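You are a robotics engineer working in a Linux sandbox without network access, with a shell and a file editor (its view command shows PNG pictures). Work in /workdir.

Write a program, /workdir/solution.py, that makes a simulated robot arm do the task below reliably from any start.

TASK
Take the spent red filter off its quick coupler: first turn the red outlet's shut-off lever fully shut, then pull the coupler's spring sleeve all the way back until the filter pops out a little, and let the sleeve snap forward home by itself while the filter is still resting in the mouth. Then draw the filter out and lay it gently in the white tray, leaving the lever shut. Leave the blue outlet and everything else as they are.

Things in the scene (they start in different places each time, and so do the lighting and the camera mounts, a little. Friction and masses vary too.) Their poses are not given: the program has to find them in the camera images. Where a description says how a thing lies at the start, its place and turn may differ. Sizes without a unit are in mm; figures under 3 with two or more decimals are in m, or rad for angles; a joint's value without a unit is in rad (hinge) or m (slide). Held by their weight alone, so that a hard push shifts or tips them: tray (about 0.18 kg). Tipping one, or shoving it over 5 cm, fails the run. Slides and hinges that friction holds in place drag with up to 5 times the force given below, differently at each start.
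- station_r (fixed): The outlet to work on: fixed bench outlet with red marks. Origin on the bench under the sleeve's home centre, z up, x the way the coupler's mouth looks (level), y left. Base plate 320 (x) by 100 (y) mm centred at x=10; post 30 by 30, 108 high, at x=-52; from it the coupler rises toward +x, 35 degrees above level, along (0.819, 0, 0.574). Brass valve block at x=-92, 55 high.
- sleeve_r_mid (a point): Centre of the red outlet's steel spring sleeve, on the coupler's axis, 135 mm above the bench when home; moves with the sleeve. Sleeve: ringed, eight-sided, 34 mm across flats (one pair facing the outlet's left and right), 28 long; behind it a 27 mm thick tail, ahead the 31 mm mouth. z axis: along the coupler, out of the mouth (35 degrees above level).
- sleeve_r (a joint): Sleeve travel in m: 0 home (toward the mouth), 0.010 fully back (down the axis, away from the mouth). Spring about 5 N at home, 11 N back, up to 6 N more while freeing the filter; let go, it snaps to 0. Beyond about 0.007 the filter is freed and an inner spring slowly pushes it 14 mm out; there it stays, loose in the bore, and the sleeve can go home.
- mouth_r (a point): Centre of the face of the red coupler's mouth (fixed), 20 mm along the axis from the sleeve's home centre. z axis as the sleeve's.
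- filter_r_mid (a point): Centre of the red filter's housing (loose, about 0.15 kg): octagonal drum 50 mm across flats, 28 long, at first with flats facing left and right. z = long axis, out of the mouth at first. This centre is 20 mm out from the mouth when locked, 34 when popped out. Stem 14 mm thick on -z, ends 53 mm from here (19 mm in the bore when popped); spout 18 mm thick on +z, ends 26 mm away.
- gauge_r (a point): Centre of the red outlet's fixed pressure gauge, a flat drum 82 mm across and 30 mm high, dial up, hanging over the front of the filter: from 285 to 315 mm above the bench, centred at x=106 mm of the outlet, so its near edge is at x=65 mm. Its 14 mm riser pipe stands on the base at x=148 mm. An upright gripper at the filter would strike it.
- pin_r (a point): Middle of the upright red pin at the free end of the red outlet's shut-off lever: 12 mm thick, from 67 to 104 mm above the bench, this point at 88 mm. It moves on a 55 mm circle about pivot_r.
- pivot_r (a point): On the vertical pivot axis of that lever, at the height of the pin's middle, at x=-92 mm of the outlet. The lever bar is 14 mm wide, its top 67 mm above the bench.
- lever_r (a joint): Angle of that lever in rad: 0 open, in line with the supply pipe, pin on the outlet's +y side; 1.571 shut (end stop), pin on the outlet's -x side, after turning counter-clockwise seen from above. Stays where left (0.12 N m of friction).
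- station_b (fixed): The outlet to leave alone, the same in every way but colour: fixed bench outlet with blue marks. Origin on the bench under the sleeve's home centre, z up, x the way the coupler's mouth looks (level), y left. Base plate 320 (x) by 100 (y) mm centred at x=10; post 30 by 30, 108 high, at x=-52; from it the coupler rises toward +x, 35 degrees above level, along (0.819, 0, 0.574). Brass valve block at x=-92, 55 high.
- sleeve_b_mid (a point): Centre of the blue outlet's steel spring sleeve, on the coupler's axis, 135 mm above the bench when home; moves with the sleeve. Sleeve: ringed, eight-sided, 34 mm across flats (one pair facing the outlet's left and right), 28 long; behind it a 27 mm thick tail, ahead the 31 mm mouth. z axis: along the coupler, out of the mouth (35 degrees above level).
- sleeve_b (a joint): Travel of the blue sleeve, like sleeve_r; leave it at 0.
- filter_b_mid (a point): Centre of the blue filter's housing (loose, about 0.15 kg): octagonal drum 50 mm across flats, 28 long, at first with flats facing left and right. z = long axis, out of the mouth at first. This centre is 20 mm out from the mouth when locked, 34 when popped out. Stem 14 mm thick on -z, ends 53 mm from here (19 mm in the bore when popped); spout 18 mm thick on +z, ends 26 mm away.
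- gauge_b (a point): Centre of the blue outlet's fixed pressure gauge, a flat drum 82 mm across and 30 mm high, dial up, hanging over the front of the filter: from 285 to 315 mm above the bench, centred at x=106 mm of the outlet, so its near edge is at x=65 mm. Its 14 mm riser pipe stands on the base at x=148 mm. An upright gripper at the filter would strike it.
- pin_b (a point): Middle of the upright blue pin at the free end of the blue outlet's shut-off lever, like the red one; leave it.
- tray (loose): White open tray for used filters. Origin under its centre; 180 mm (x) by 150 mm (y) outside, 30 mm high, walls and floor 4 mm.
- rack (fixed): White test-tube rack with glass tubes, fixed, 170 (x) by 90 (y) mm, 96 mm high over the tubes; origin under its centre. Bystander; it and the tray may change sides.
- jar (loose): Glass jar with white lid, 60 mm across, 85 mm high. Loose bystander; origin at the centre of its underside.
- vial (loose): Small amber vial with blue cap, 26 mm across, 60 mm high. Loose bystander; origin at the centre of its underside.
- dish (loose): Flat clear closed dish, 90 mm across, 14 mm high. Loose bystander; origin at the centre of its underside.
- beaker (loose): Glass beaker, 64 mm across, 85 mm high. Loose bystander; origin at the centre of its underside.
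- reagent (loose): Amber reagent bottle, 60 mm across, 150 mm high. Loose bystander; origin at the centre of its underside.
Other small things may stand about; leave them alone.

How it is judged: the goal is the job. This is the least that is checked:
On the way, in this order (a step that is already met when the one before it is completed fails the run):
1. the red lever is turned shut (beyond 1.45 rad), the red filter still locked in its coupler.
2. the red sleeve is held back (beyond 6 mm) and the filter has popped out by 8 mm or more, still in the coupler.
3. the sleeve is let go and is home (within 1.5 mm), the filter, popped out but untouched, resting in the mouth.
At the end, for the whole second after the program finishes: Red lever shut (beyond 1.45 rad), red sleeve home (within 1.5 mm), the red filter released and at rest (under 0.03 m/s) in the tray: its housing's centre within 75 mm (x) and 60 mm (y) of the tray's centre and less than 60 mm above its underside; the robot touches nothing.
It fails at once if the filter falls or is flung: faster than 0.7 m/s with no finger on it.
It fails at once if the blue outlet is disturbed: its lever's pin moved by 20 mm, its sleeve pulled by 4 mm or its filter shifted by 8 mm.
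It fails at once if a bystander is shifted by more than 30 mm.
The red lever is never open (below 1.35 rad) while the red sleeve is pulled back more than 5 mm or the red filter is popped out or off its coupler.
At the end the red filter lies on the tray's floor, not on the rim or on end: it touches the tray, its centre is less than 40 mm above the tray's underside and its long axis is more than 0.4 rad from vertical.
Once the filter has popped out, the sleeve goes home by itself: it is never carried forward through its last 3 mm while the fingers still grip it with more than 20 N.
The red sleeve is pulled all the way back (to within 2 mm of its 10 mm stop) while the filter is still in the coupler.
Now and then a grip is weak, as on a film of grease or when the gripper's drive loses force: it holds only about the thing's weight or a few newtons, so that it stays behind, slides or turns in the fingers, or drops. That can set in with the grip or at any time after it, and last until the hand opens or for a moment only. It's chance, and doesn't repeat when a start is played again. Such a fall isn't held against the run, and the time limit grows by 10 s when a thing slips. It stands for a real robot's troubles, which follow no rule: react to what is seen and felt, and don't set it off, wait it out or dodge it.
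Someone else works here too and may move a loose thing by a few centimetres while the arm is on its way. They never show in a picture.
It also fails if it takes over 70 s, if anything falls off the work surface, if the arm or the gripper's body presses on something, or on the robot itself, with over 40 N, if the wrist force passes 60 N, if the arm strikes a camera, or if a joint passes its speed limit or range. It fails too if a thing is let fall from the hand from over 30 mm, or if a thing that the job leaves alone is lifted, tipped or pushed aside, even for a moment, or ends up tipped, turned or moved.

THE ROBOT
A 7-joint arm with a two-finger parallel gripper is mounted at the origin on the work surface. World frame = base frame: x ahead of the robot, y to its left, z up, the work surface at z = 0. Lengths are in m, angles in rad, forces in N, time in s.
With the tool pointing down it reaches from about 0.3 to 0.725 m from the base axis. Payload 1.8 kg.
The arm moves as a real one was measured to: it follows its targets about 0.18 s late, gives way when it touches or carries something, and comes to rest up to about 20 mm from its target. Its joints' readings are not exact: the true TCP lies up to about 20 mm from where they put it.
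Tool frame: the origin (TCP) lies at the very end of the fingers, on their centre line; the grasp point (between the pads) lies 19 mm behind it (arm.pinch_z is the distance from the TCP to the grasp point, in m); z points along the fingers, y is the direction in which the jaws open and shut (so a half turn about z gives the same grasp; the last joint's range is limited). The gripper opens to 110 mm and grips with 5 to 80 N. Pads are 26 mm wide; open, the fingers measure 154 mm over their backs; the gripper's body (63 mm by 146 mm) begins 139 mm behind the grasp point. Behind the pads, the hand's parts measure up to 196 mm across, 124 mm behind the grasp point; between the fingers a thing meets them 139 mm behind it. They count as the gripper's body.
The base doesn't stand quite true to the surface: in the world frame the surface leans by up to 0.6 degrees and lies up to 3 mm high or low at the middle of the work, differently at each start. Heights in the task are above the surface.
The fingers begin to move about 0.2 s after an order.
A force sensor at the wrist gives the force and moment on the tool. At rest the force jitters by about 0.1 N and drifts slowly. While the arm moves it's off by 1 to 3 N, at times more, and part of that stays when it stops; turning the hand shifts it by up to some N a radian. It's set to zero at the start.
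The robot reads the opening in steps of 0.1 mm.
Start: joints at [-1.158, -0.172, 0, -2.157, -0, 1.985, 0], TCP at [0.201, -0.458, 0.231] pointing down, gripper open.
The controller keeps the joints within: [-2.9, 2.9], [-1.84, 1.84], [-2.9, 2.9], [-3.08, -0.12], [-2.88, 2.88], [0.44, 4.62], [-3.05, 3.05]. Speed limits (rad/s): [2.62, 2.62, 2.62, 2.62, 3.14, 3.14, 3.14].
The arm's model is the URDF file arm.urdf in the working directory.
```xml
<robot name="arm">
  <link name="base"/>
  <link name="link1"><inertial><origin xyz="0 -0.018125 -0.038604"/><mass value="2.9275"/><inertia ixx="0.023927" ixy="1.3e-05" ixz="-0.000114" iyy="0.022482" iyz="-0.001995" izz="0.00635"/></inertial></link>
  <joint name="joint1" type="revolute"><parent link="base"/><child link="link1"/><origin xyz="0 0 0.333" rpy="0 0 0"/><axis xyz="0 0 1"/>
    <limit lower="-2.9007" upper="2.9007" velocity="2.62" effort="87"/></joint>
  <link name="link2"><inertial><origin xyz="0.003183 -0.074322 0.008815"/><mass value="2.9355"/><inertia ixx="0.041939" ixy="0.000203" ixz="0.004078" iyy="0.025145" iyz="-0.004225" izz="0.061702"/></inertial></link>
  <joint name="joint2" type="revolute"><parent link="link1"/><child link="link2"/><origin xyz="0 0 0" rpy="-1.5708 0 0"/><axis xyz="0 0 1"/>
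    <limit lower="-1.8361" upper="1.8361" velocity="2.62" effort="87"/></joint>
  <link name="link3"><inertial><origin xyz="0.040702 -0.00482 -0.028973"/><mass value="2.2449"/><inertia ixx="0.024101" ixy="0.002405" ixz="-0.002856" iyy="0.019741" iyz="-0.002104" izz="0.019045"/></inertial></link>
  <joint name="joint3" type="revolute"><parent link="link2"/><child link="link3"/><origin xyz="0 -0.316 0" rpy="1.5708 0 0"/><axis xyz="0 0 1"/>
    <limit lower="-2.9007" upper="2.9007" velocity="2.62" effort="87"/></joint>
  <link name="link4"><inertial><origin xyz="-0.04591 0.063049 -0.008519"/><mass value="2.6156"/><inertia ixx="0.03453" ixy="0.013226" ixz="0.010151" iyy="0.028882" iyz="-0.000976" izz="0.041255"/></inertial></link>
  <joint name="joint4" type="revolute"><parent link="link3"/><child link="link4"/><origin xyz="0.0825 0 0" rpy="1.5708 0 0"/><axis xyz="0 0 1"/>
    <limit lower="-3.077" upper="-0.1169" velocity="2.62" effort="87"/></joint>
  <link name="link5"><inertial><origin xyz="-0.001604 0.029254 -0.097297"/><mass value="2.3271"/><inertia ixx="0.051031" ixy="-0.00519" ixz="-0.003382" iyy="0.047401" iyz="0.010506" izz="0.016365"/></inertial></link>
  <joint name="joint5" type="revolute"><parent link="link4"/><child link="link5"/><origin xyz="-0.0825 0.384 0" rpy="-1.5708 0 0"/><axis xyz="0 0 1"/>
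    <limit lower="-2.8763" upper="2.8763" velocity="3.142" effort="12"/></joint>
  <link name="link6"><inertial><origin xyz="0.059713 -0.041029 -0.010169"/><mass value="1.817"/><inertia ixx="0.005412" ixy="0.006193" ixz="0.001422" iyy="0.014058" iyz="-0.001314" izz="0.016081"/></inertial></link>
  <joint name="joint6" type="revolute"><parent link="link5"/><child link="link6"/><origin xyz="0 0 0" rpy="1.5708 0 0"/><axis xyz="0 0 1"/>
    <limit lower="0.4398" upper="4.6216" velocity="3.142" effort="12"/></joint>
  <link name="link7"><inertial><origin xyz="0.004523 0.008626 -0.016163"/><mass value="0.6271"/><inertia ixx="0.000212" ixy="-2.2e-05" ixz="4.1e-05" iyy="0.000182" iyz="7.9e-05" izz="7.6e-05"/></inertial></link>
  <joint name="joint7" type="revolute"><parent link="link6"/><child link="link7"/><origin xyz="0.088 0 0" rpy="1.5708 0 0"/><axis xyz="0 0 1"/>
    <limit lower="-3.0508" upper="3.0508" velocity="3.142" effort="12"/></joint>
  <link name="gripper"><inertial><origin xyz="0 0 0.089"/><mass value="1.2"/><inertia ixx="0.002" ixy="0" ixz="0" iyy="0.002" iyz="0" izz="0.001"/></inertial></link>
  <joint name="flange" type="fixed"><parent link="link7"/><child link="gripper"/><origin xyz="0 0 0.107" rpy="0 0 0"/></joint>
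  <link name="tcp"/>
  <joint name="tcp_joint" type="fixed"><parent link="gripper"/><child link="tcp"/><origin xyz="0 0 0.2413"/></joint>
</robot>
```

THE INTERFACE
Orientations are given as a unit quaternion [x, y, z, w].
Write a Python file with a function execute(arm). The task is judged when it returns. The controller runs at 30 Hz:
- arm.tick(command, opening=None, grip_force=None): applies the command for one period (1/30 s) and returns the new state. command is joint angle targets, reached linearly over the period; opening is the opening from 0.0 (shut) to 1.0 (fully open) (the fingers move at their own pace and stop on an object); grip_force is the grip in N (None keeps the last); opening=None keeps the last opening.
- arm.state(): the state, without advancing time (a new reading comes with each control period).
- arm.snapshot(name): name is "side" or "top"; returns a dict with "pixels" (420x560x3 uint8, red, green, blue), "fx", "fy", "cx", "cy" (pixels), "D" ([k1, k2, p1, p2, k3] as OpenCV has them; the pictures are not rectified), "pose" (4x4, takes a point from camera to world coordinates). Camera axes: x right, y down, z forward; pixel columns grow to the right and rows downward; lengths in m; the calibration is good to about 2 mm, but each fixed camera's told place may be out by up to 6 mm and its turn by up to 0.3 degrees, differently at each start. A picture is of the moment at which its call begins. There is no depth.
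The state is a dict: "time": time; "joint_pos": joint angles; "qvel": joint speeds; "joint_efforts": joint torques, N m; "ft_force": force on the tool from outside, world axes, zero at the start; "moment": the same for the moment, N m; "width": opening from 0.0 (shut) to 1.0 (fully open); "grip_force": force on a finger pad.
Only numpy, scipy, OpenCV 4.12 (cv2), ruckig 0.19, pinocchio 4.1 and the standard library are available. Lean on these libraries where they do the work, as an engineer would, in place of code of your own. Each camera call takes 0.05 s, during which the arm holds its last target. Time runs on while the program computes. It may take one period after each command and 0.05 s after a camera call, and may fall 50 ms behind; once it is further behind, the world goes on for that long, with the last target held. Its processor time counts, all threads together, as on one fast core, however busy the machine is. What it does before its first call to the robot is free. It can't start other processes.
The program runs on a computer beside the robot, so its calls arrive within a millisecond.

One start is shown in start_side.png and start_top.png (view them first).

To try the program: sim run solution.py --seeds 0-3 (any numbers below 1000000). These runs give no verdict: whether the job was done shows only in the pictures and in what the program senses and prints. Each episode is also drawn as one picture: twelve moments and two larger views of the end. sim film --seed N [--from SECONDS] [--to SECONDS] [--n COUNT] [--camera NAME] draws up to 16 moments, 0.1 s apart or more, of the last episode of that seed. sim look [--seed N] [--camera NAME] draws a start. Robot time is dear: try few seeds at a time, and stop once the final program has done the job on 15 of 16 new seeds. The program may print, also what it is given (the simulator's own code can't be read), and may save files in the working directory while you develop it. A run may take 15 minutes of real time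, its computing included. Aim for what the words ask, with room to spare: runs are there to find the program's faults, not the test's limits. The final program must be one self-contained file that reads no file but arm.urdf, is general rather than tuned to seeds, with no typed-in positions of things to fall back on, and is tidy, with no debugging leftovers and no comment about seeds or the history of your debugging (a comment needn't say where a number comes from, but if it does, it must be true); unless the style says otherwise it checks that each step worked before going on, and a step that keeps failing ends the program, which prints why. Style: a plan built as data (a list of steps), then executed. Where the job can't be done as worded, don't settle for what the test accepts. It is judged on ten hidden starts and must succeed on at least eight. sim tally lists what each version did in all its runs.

View /workdir/start_side.png

View /workdir/start_top.png

```bash
cd /workdir; ls -la; sim --help; sim run --help; sim look --help; sim film --help; nproc; python3 -V; pip list 2>/dev/null
```

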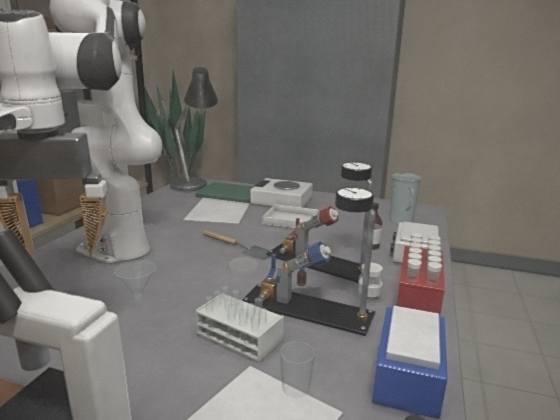

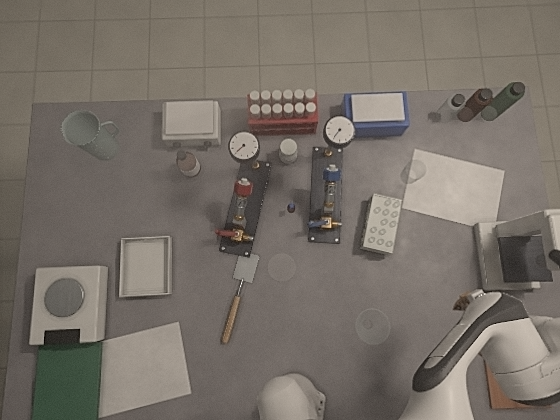

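```text
total 620
drwxr-xr-x  3 agent agent   4096 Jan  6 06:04 .
drwxr-xr-x 23 root  root    4096 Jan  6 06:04 ..
-rw-r--r--  1 agent agent   3548 Jan  1  1970 arm.urdf
drwxr-xr-x  2 agent agent   4096 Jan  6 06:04 pics
-rw-r--r--  1 agent agent 295986 Jan  1  1970 start_side.png
-rw-r--r--  1 agent agent 319067 Jan  1  1970 start_top.png
usage: sim [-h] {run,look,film,tally} ...

positional arguments:
  {run,look,film,tally}

options:
  -h, --help            show this help message and exit
usage: sim run [-h] [--seeds SEEDS] [--film] program

positional arguments:
  program

options:
  -h, --help     show this help message and exit
  --seeds SEEDS
  --film
usage: sim look [-h] [--seed SEED] [--camera CAMERA]

options:
  -h, --help       show this help message and exit
  --seed SEED
  --camera CAMERA
usage: sim film [-h] [--seed SEED] [--from START] [--to STOP] [--n N]
                [--camera CAMERA]

options:
  -h, --help       show this help message and exit
  --seed SEED
  --from START
  --to STOP
  --n N
  --camera CAMERA
4
Python 3.13.15
```

```bash
cd /workdir; mkdir -p data; cat > grab.py <<'E'
import numpy as np, pickle, time, os
def execute(arm):
    s=arm.state(); print(s, arm.pinch_z, [a for a in dir(arm) if not a.startswith('_')])
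    d={n:[arm.snapshot(n) for _ in range(3)] for n in ('side','top')}
    for n in d: print({k:v for k,v in d[n][0].items() if k!='pixels'})
    k=len(os.listdir('data'))
    pickle.dump(d,open(f'data/s{k}.pkl','wb'))
E
time sim run grab.py --seeds 0-1; ls data pics; sim look --seed 1; sim tally
```

```text
seed 0: ran (1.6 s)
  peaks (forces smoothed over 0.04 s; joint_speed as a share of its limit): {'wrist_N': 0.05, 'joint_speed': 0.0}
  printed:
    {'time': 0.0, 'joint_pos': array([-1.15800692e+00, -1.64737385e-01,  1.32957185e-05, -2.15595739e+00,
            8.97137423e-07,  1.98540592e+00,  1.30325589e-05]), 'qvel': array([-0.00248421, -0.00052688, -0.00202302,  0.00035676,  0.00099146,
            0.00375992,  0.00028782]), 'joint_efforts': array([ -0.06487443, -28.17261699,  -0.2194823 ,  25.5790804 ,
             0.74754738,   2.72121092,  -0.07733259]), 'ft_force': array([0., 0., 0.]), 'moment': array([-0.00144696, -0.00093594, -0.00217645]), 'grip_force': 0.0, 'width': 0.9996923076923077} 0.0189 ['MotionError', 'pinch_z', 'snapshot', 'state', 'tick']
    {'fx': 439.9631106454209, 'fy': 439.9631106454209, 'cx': 285.2154280646703, 'cy': 214.62637451064901, 'D': array([-0.01291525,  0.        ,  0.        ,  0.        ,  0.        ]), 'pose': array([[ 0.96360869,  0.09611235, -0.2494408 ,  0.82629474],
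           [ 0.2670691 , -0.30597444,  0.91381275, -1.04701568],
           [ 0.01150618, -0.94717583, -0.32050827,  0.55545989],
           [ 0.        ,  0.        ,  0.        ,  1.        ]])}
    {'fx': 409.27911386536573, 'fy': 409.27911386536573, 'cx': 282.6120723708256, 'cy': 207.26803870266815, 'D': array([0.03135188, 0.        , 0.        , 0.        , 0.        ]), 'pose': array([[-0.02495403, -0.97639116,  0.21456373,  0.29468478],
           [-0.99965817,  0.02604628,  0.0022644 , -0.01054494],
           [-0.00779952, -0.21443388, -0.97670737,  1.30404767],
           [ 0.        ,  0.        ,  0.        ,  1.        ]])}
seed 1: ran (1.6 s)
  peaks (forces smoothed over 0.04 s; joint_speed as a share of its limit): {'wrist_N': 0.09, 'joint_speed': 0.0}
  printed:
    {'time': 0.0, 'joint_pos': array([-1.15799854e+00, -1.64735736e-01,  1.65291091e-06, -2.15596629e+00,
            4.08017100e-06,  1.98542418e+00, -3.32641007e-06]), 'qvel': array([-0.00200022, -0.00011505,  0.00237225,  0.00179346,  0.00124895,
            0.00198891,  0.00052654]), 'joint_efforts': array([  0.20855775, -28.22900131,   0.09889708,  25.57489847,
             0.77308358,   2.71730681,  -0.07764491]), 'ft_force': array([0., 0., 0.]), 'moment': array([ 0.00214774, -0.00491394,  0.00145384]), 'grip_force': 0.0, 'width': 0.9996923076923077} 0.0189 ['MotionError', 'pinch_z', 'snapshot', 'state', 'tick']
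    {'fx': 439.9631106454209, 'fy': 439.9631106454209, 'cx': 285.2154280646703, 'cy': 214.62637451064901, 'D': array([-0.01291525,  0.        ,  0.        ,  0.        ,  0.        ]), 'pose': array([[ 0.96609567,  0.05523176, -0.25220749,  0.83050496],
           [ 0.25584904, -0.33589061,  0.90648705, -1.02926477],
           [-0.03464725, -0.94028025, -0.33863345,  0.57108516],
           [ 0.        ,  0.        ,  0.        ,  1.        ]])}
    {'fx': 409.27911386536573, 'fy': 409.27911386536573, 'cx': 282.6120723708256, 'cy': 207.26803870266815, 'D': array([0.03135188, 0.        , 0.        , 0.        , 0.        ]), 'pose': array([[-3.95070436e-02, -9.75961510e-01,  2.14332274e-01,
             2.87916261e-01],
           [-9.99180218e-01,  4.04828912e-02,  1.63705049e-04,
             8.01149072e-03],
           [-8.83655997e-03, -2.14150101e-01, -9.76760794e-01,
             1.32439608e+00],
           [ 0.00000000e+00,  0.00000000e+00,  0.00000000e+00,
             1.00000000e+00]])}
2 run
data:
s0.pkl
s1.pkl

pics:
picture: /workdir/pics/look_1.png
version 1, grab.py: 2 runs, on seeds 0-1; peak wrist force 0 N, highest fall 0 mm, largest shift of a thing to be left alone 0 mm
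The program as it stands hasn't run.

real	0m8.838s
user	0m0.023s
sys	0m0.008s
```

View /workdir/pics/look_1.png

```bash
cd /workdir; cat > z.py <<'E'
import pickle,cv2,numpy as np
d=pickle.load(open('data/s0.pkl','rb'))
t=d['top'][0]['pixels'][110:310,100:420,::-1]; s=d['side'][0]['pixels'][150:370,170:420,::-1]
cv2.imwrite('t.png',cv2.resize(t,None,fx=5,fy=5,interpolation=cv2.INTER_CUBIC))
cv2.imwrite('s.png',cv2.resize(s,None,fx=5,fy=5,interpolation=cv2.INTER_CUBIC))
for n in d: print(np.std(d[n][0]['pixels'].astype(float)-d[n][1]['pixels'])/1.41)
E
python3 z.py; sim look --camera xx
```

View /workdir/t.png

View /workdir/s.png

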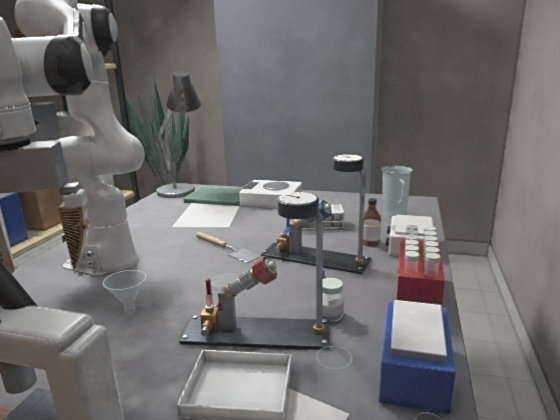

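```text
1.587838463680785
2.3162898365482003
refused: cameras: side, top
```

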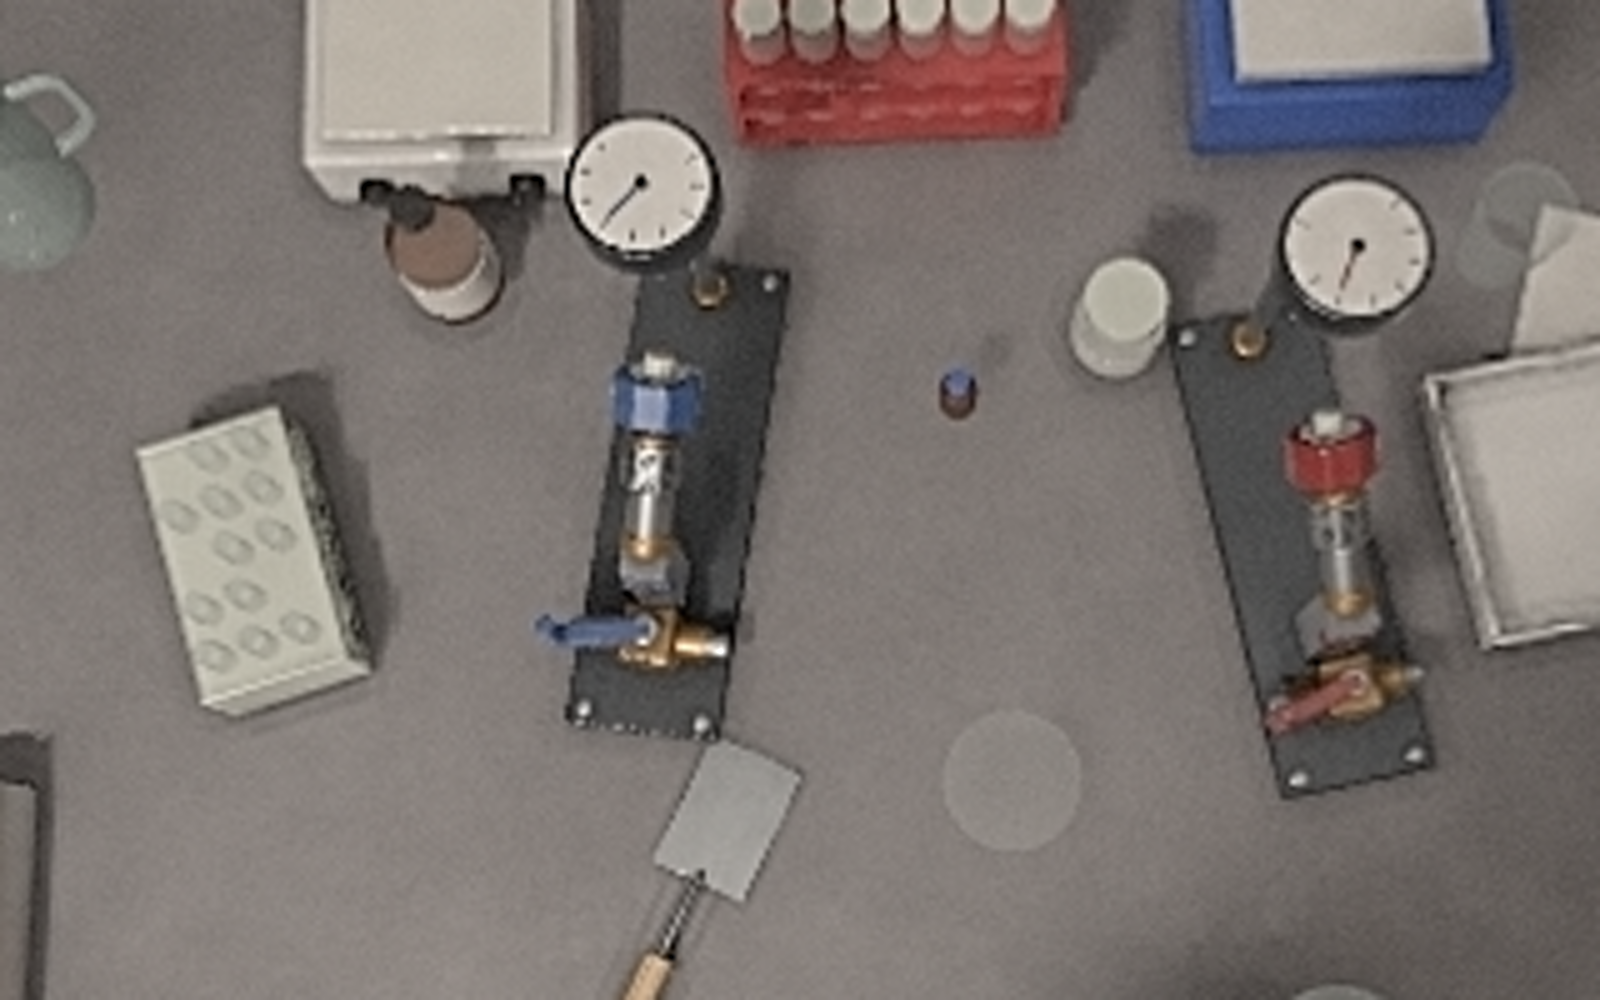

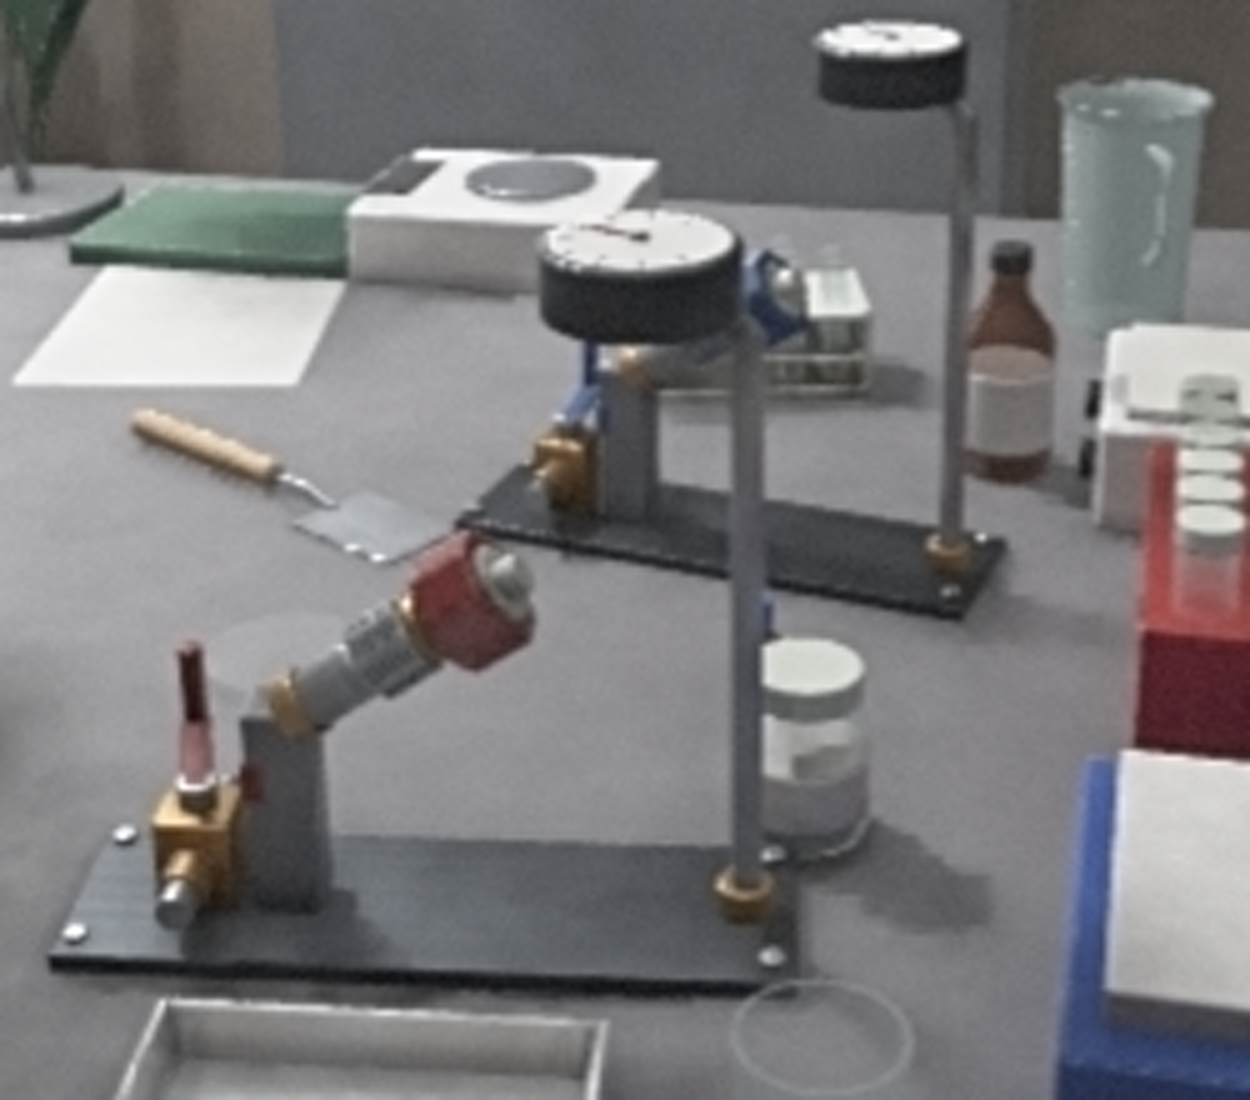

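```bash
cd /workdir; for s in 0 2 3 4 5 6 7 8 9 10 11 12; do for c in top side; do sim look --seed $s --camera $c >/tmp/o; cp $(awk '{print $2}' /tmp/o) pics/L_${c}_$s.png; done; done; python3 -c "
import cv2,numpy as np
for c in ('top','side'):
    im=[cv2.imread(f'pics/L_{c}_{s}.png') for s in (0,2,3,4,5,6,7,8,9,10,11,12)]
    cv2.imwrite(c+'.png',np.vstack([np.hstack(im[i:i+3]) for i in (0,3,6,9)]))
"
```

View /workdir/top.png

View /workdir/side.png

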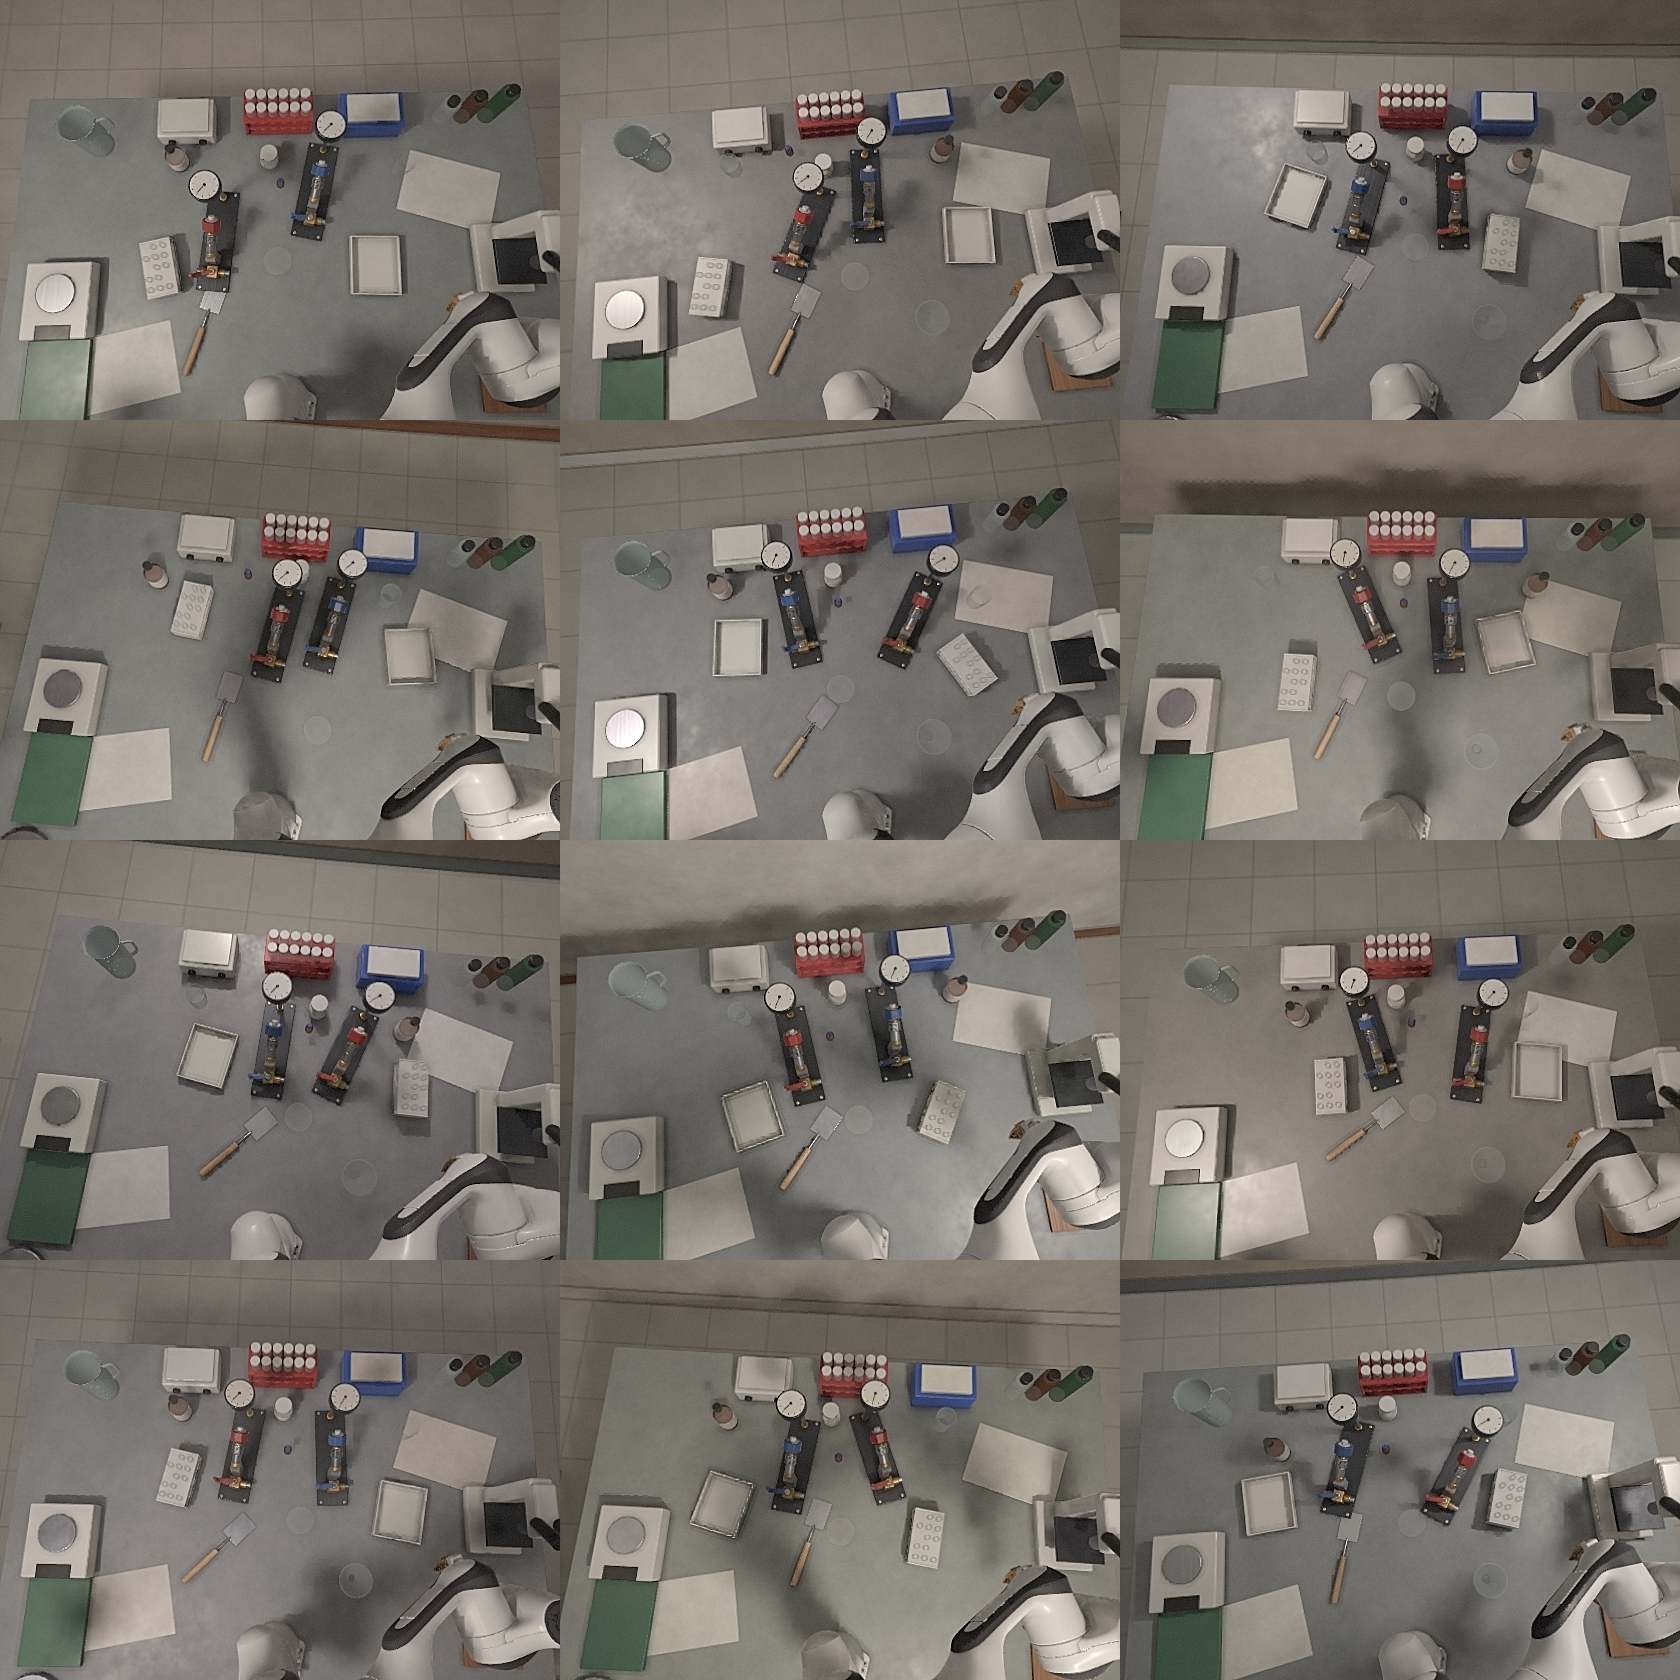

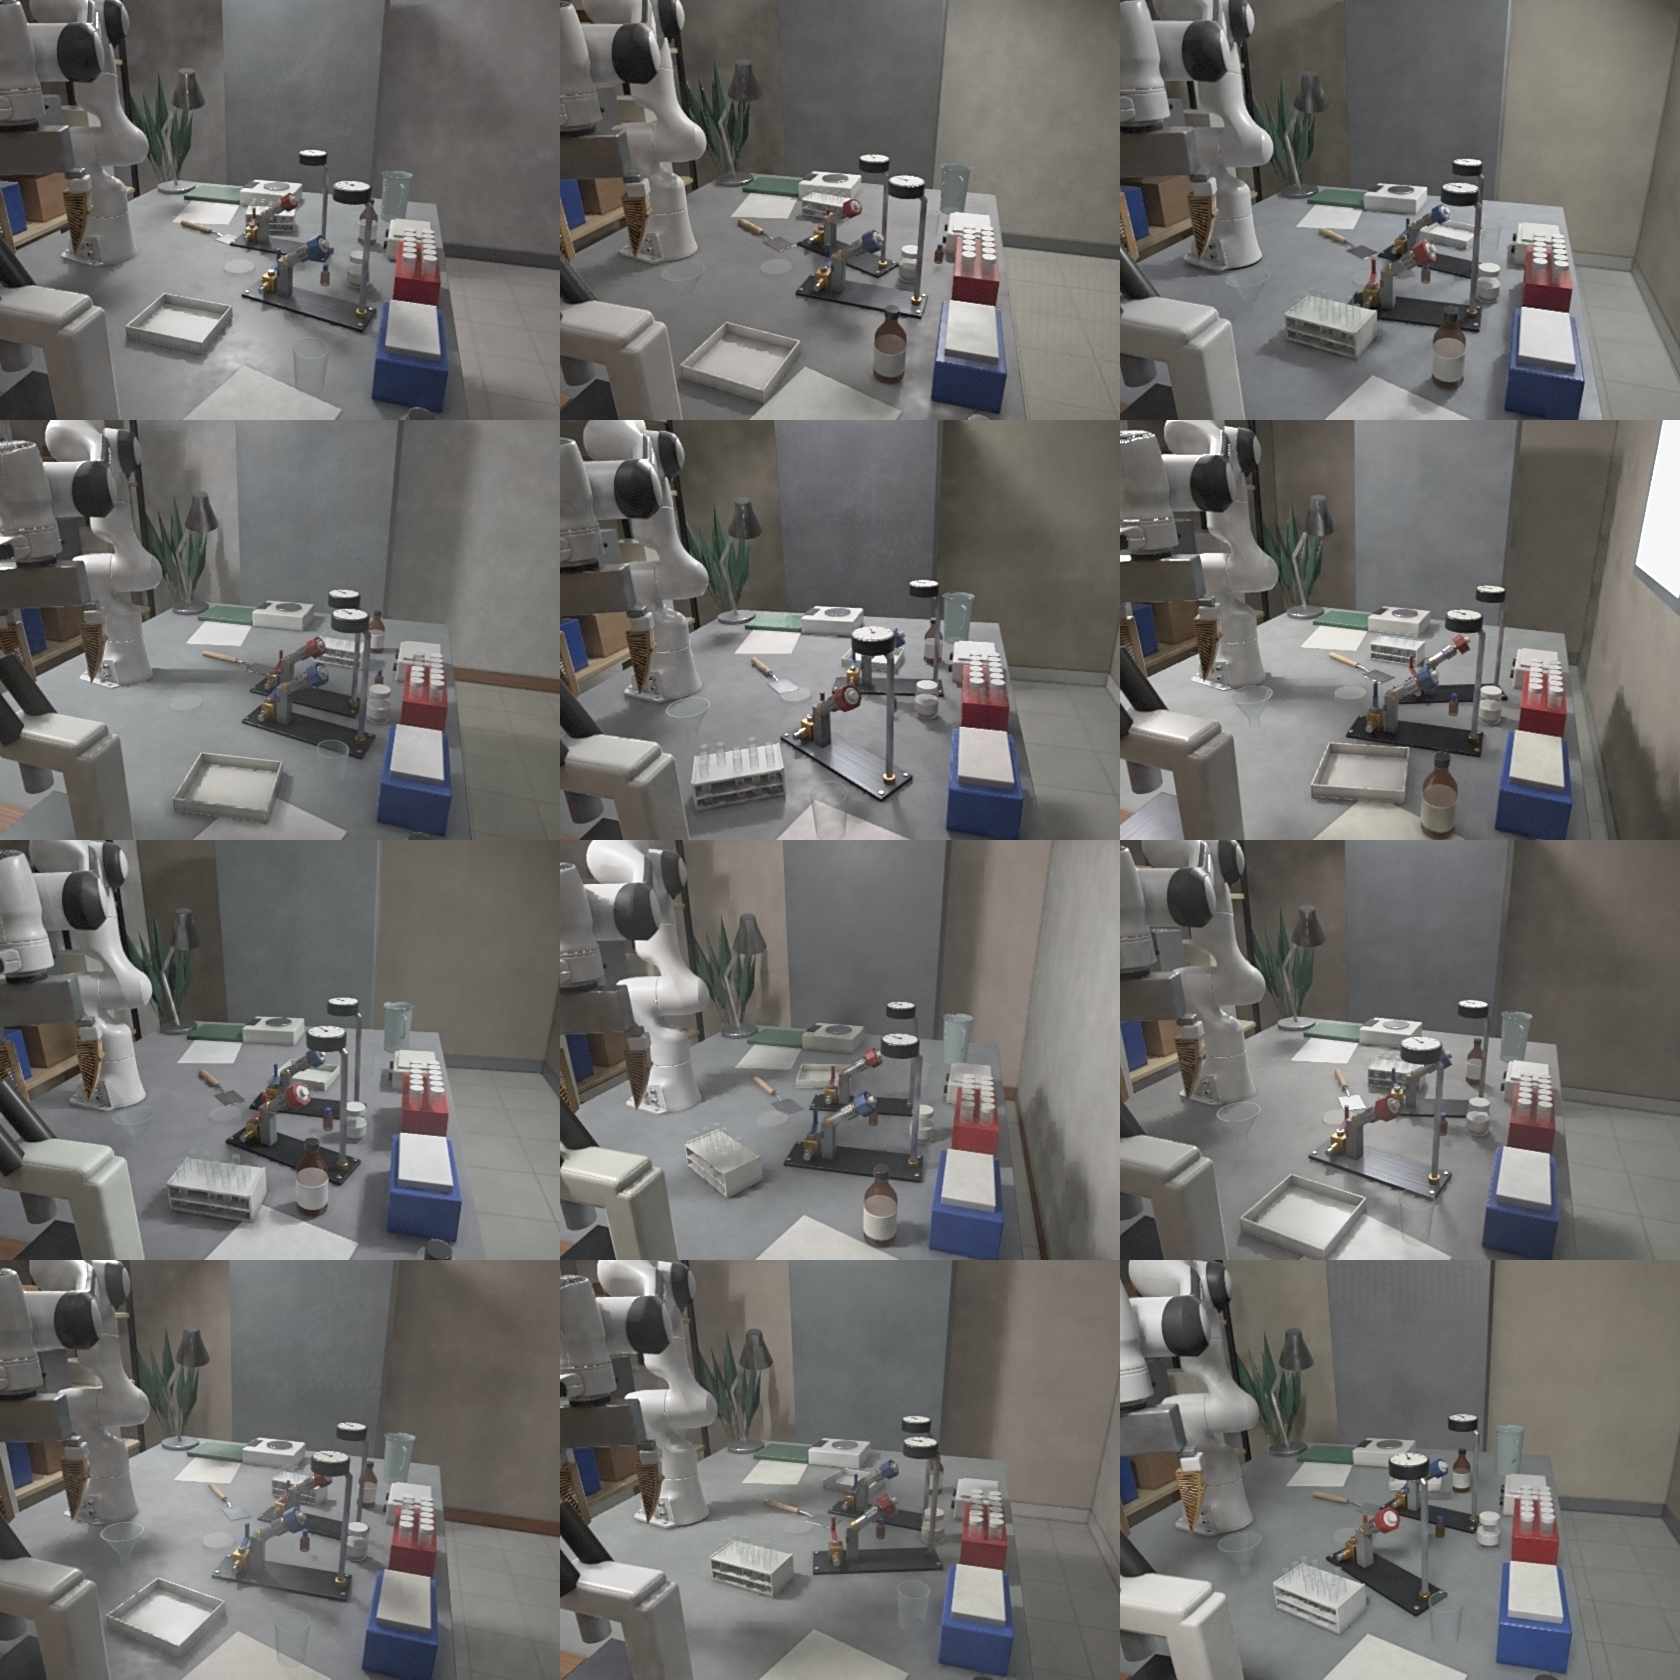

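```bash
cd /workdir; rm data/*; cat > grab.py <<'E'
import numpy as np, pickle
def execute(arm):
    d={n:[arm.snapshot(n) for _ in range(2)] for n in ('side','top')}
    k='%06d'%int(abs(d['top'][0]['pose'][0,3])*1e6)
    print(k)
    pickle.dump(d,open(f'data/s{k}.pkl','wb'))
E
sim run grab.py --seeds 0-13 | tee /tmp/o | grep -v -e peaks -e printed | paste - - ; python3 - <<'E'
import re,os
t=open('/tmp/o').read()
for s,k in re.findall(r'seed (\d+):.*?printed:\s+(\d+)',t,re.S): os.rename(f'/workdir/data/s{k}.pkl',f'/workdir/data/still{s}.pkl')
E
ls data
```

```text
seed 0: ran (1.5 s)	    294684
seed 1: ran (1.5 s)	    287916
seed 2: ran (1.5 s)	    286047
seed 3: ran (1.5 s)	    288247
seed 4: ran (1.5 s)	    285815
seed 5: ran (1.5 s)	    287149
seed 6: ran (1.5 s)	    323466
seed 7: ran (1.5 s)	    267629
seed 8: ran (1.5 s)	    313495
seed 9: ran (1.5 s)	    296245
seed 10: ran (1.5 s)	    322832
seed 11: ran (1.5 s)	    278743
seed 12: ran (1.5 s)	    287897
seed 13: ran (1.5 s)	    318970
14 run	
still0.pkl
still1.pkl
still10.pkl
still11.pkl
still12.pkl
still13.pkl
still2.pkl
still3.pkl
still4.pkl
still5.pkl
still6.pkl
still7.pkl
still8.pkl
still9.pkl
```

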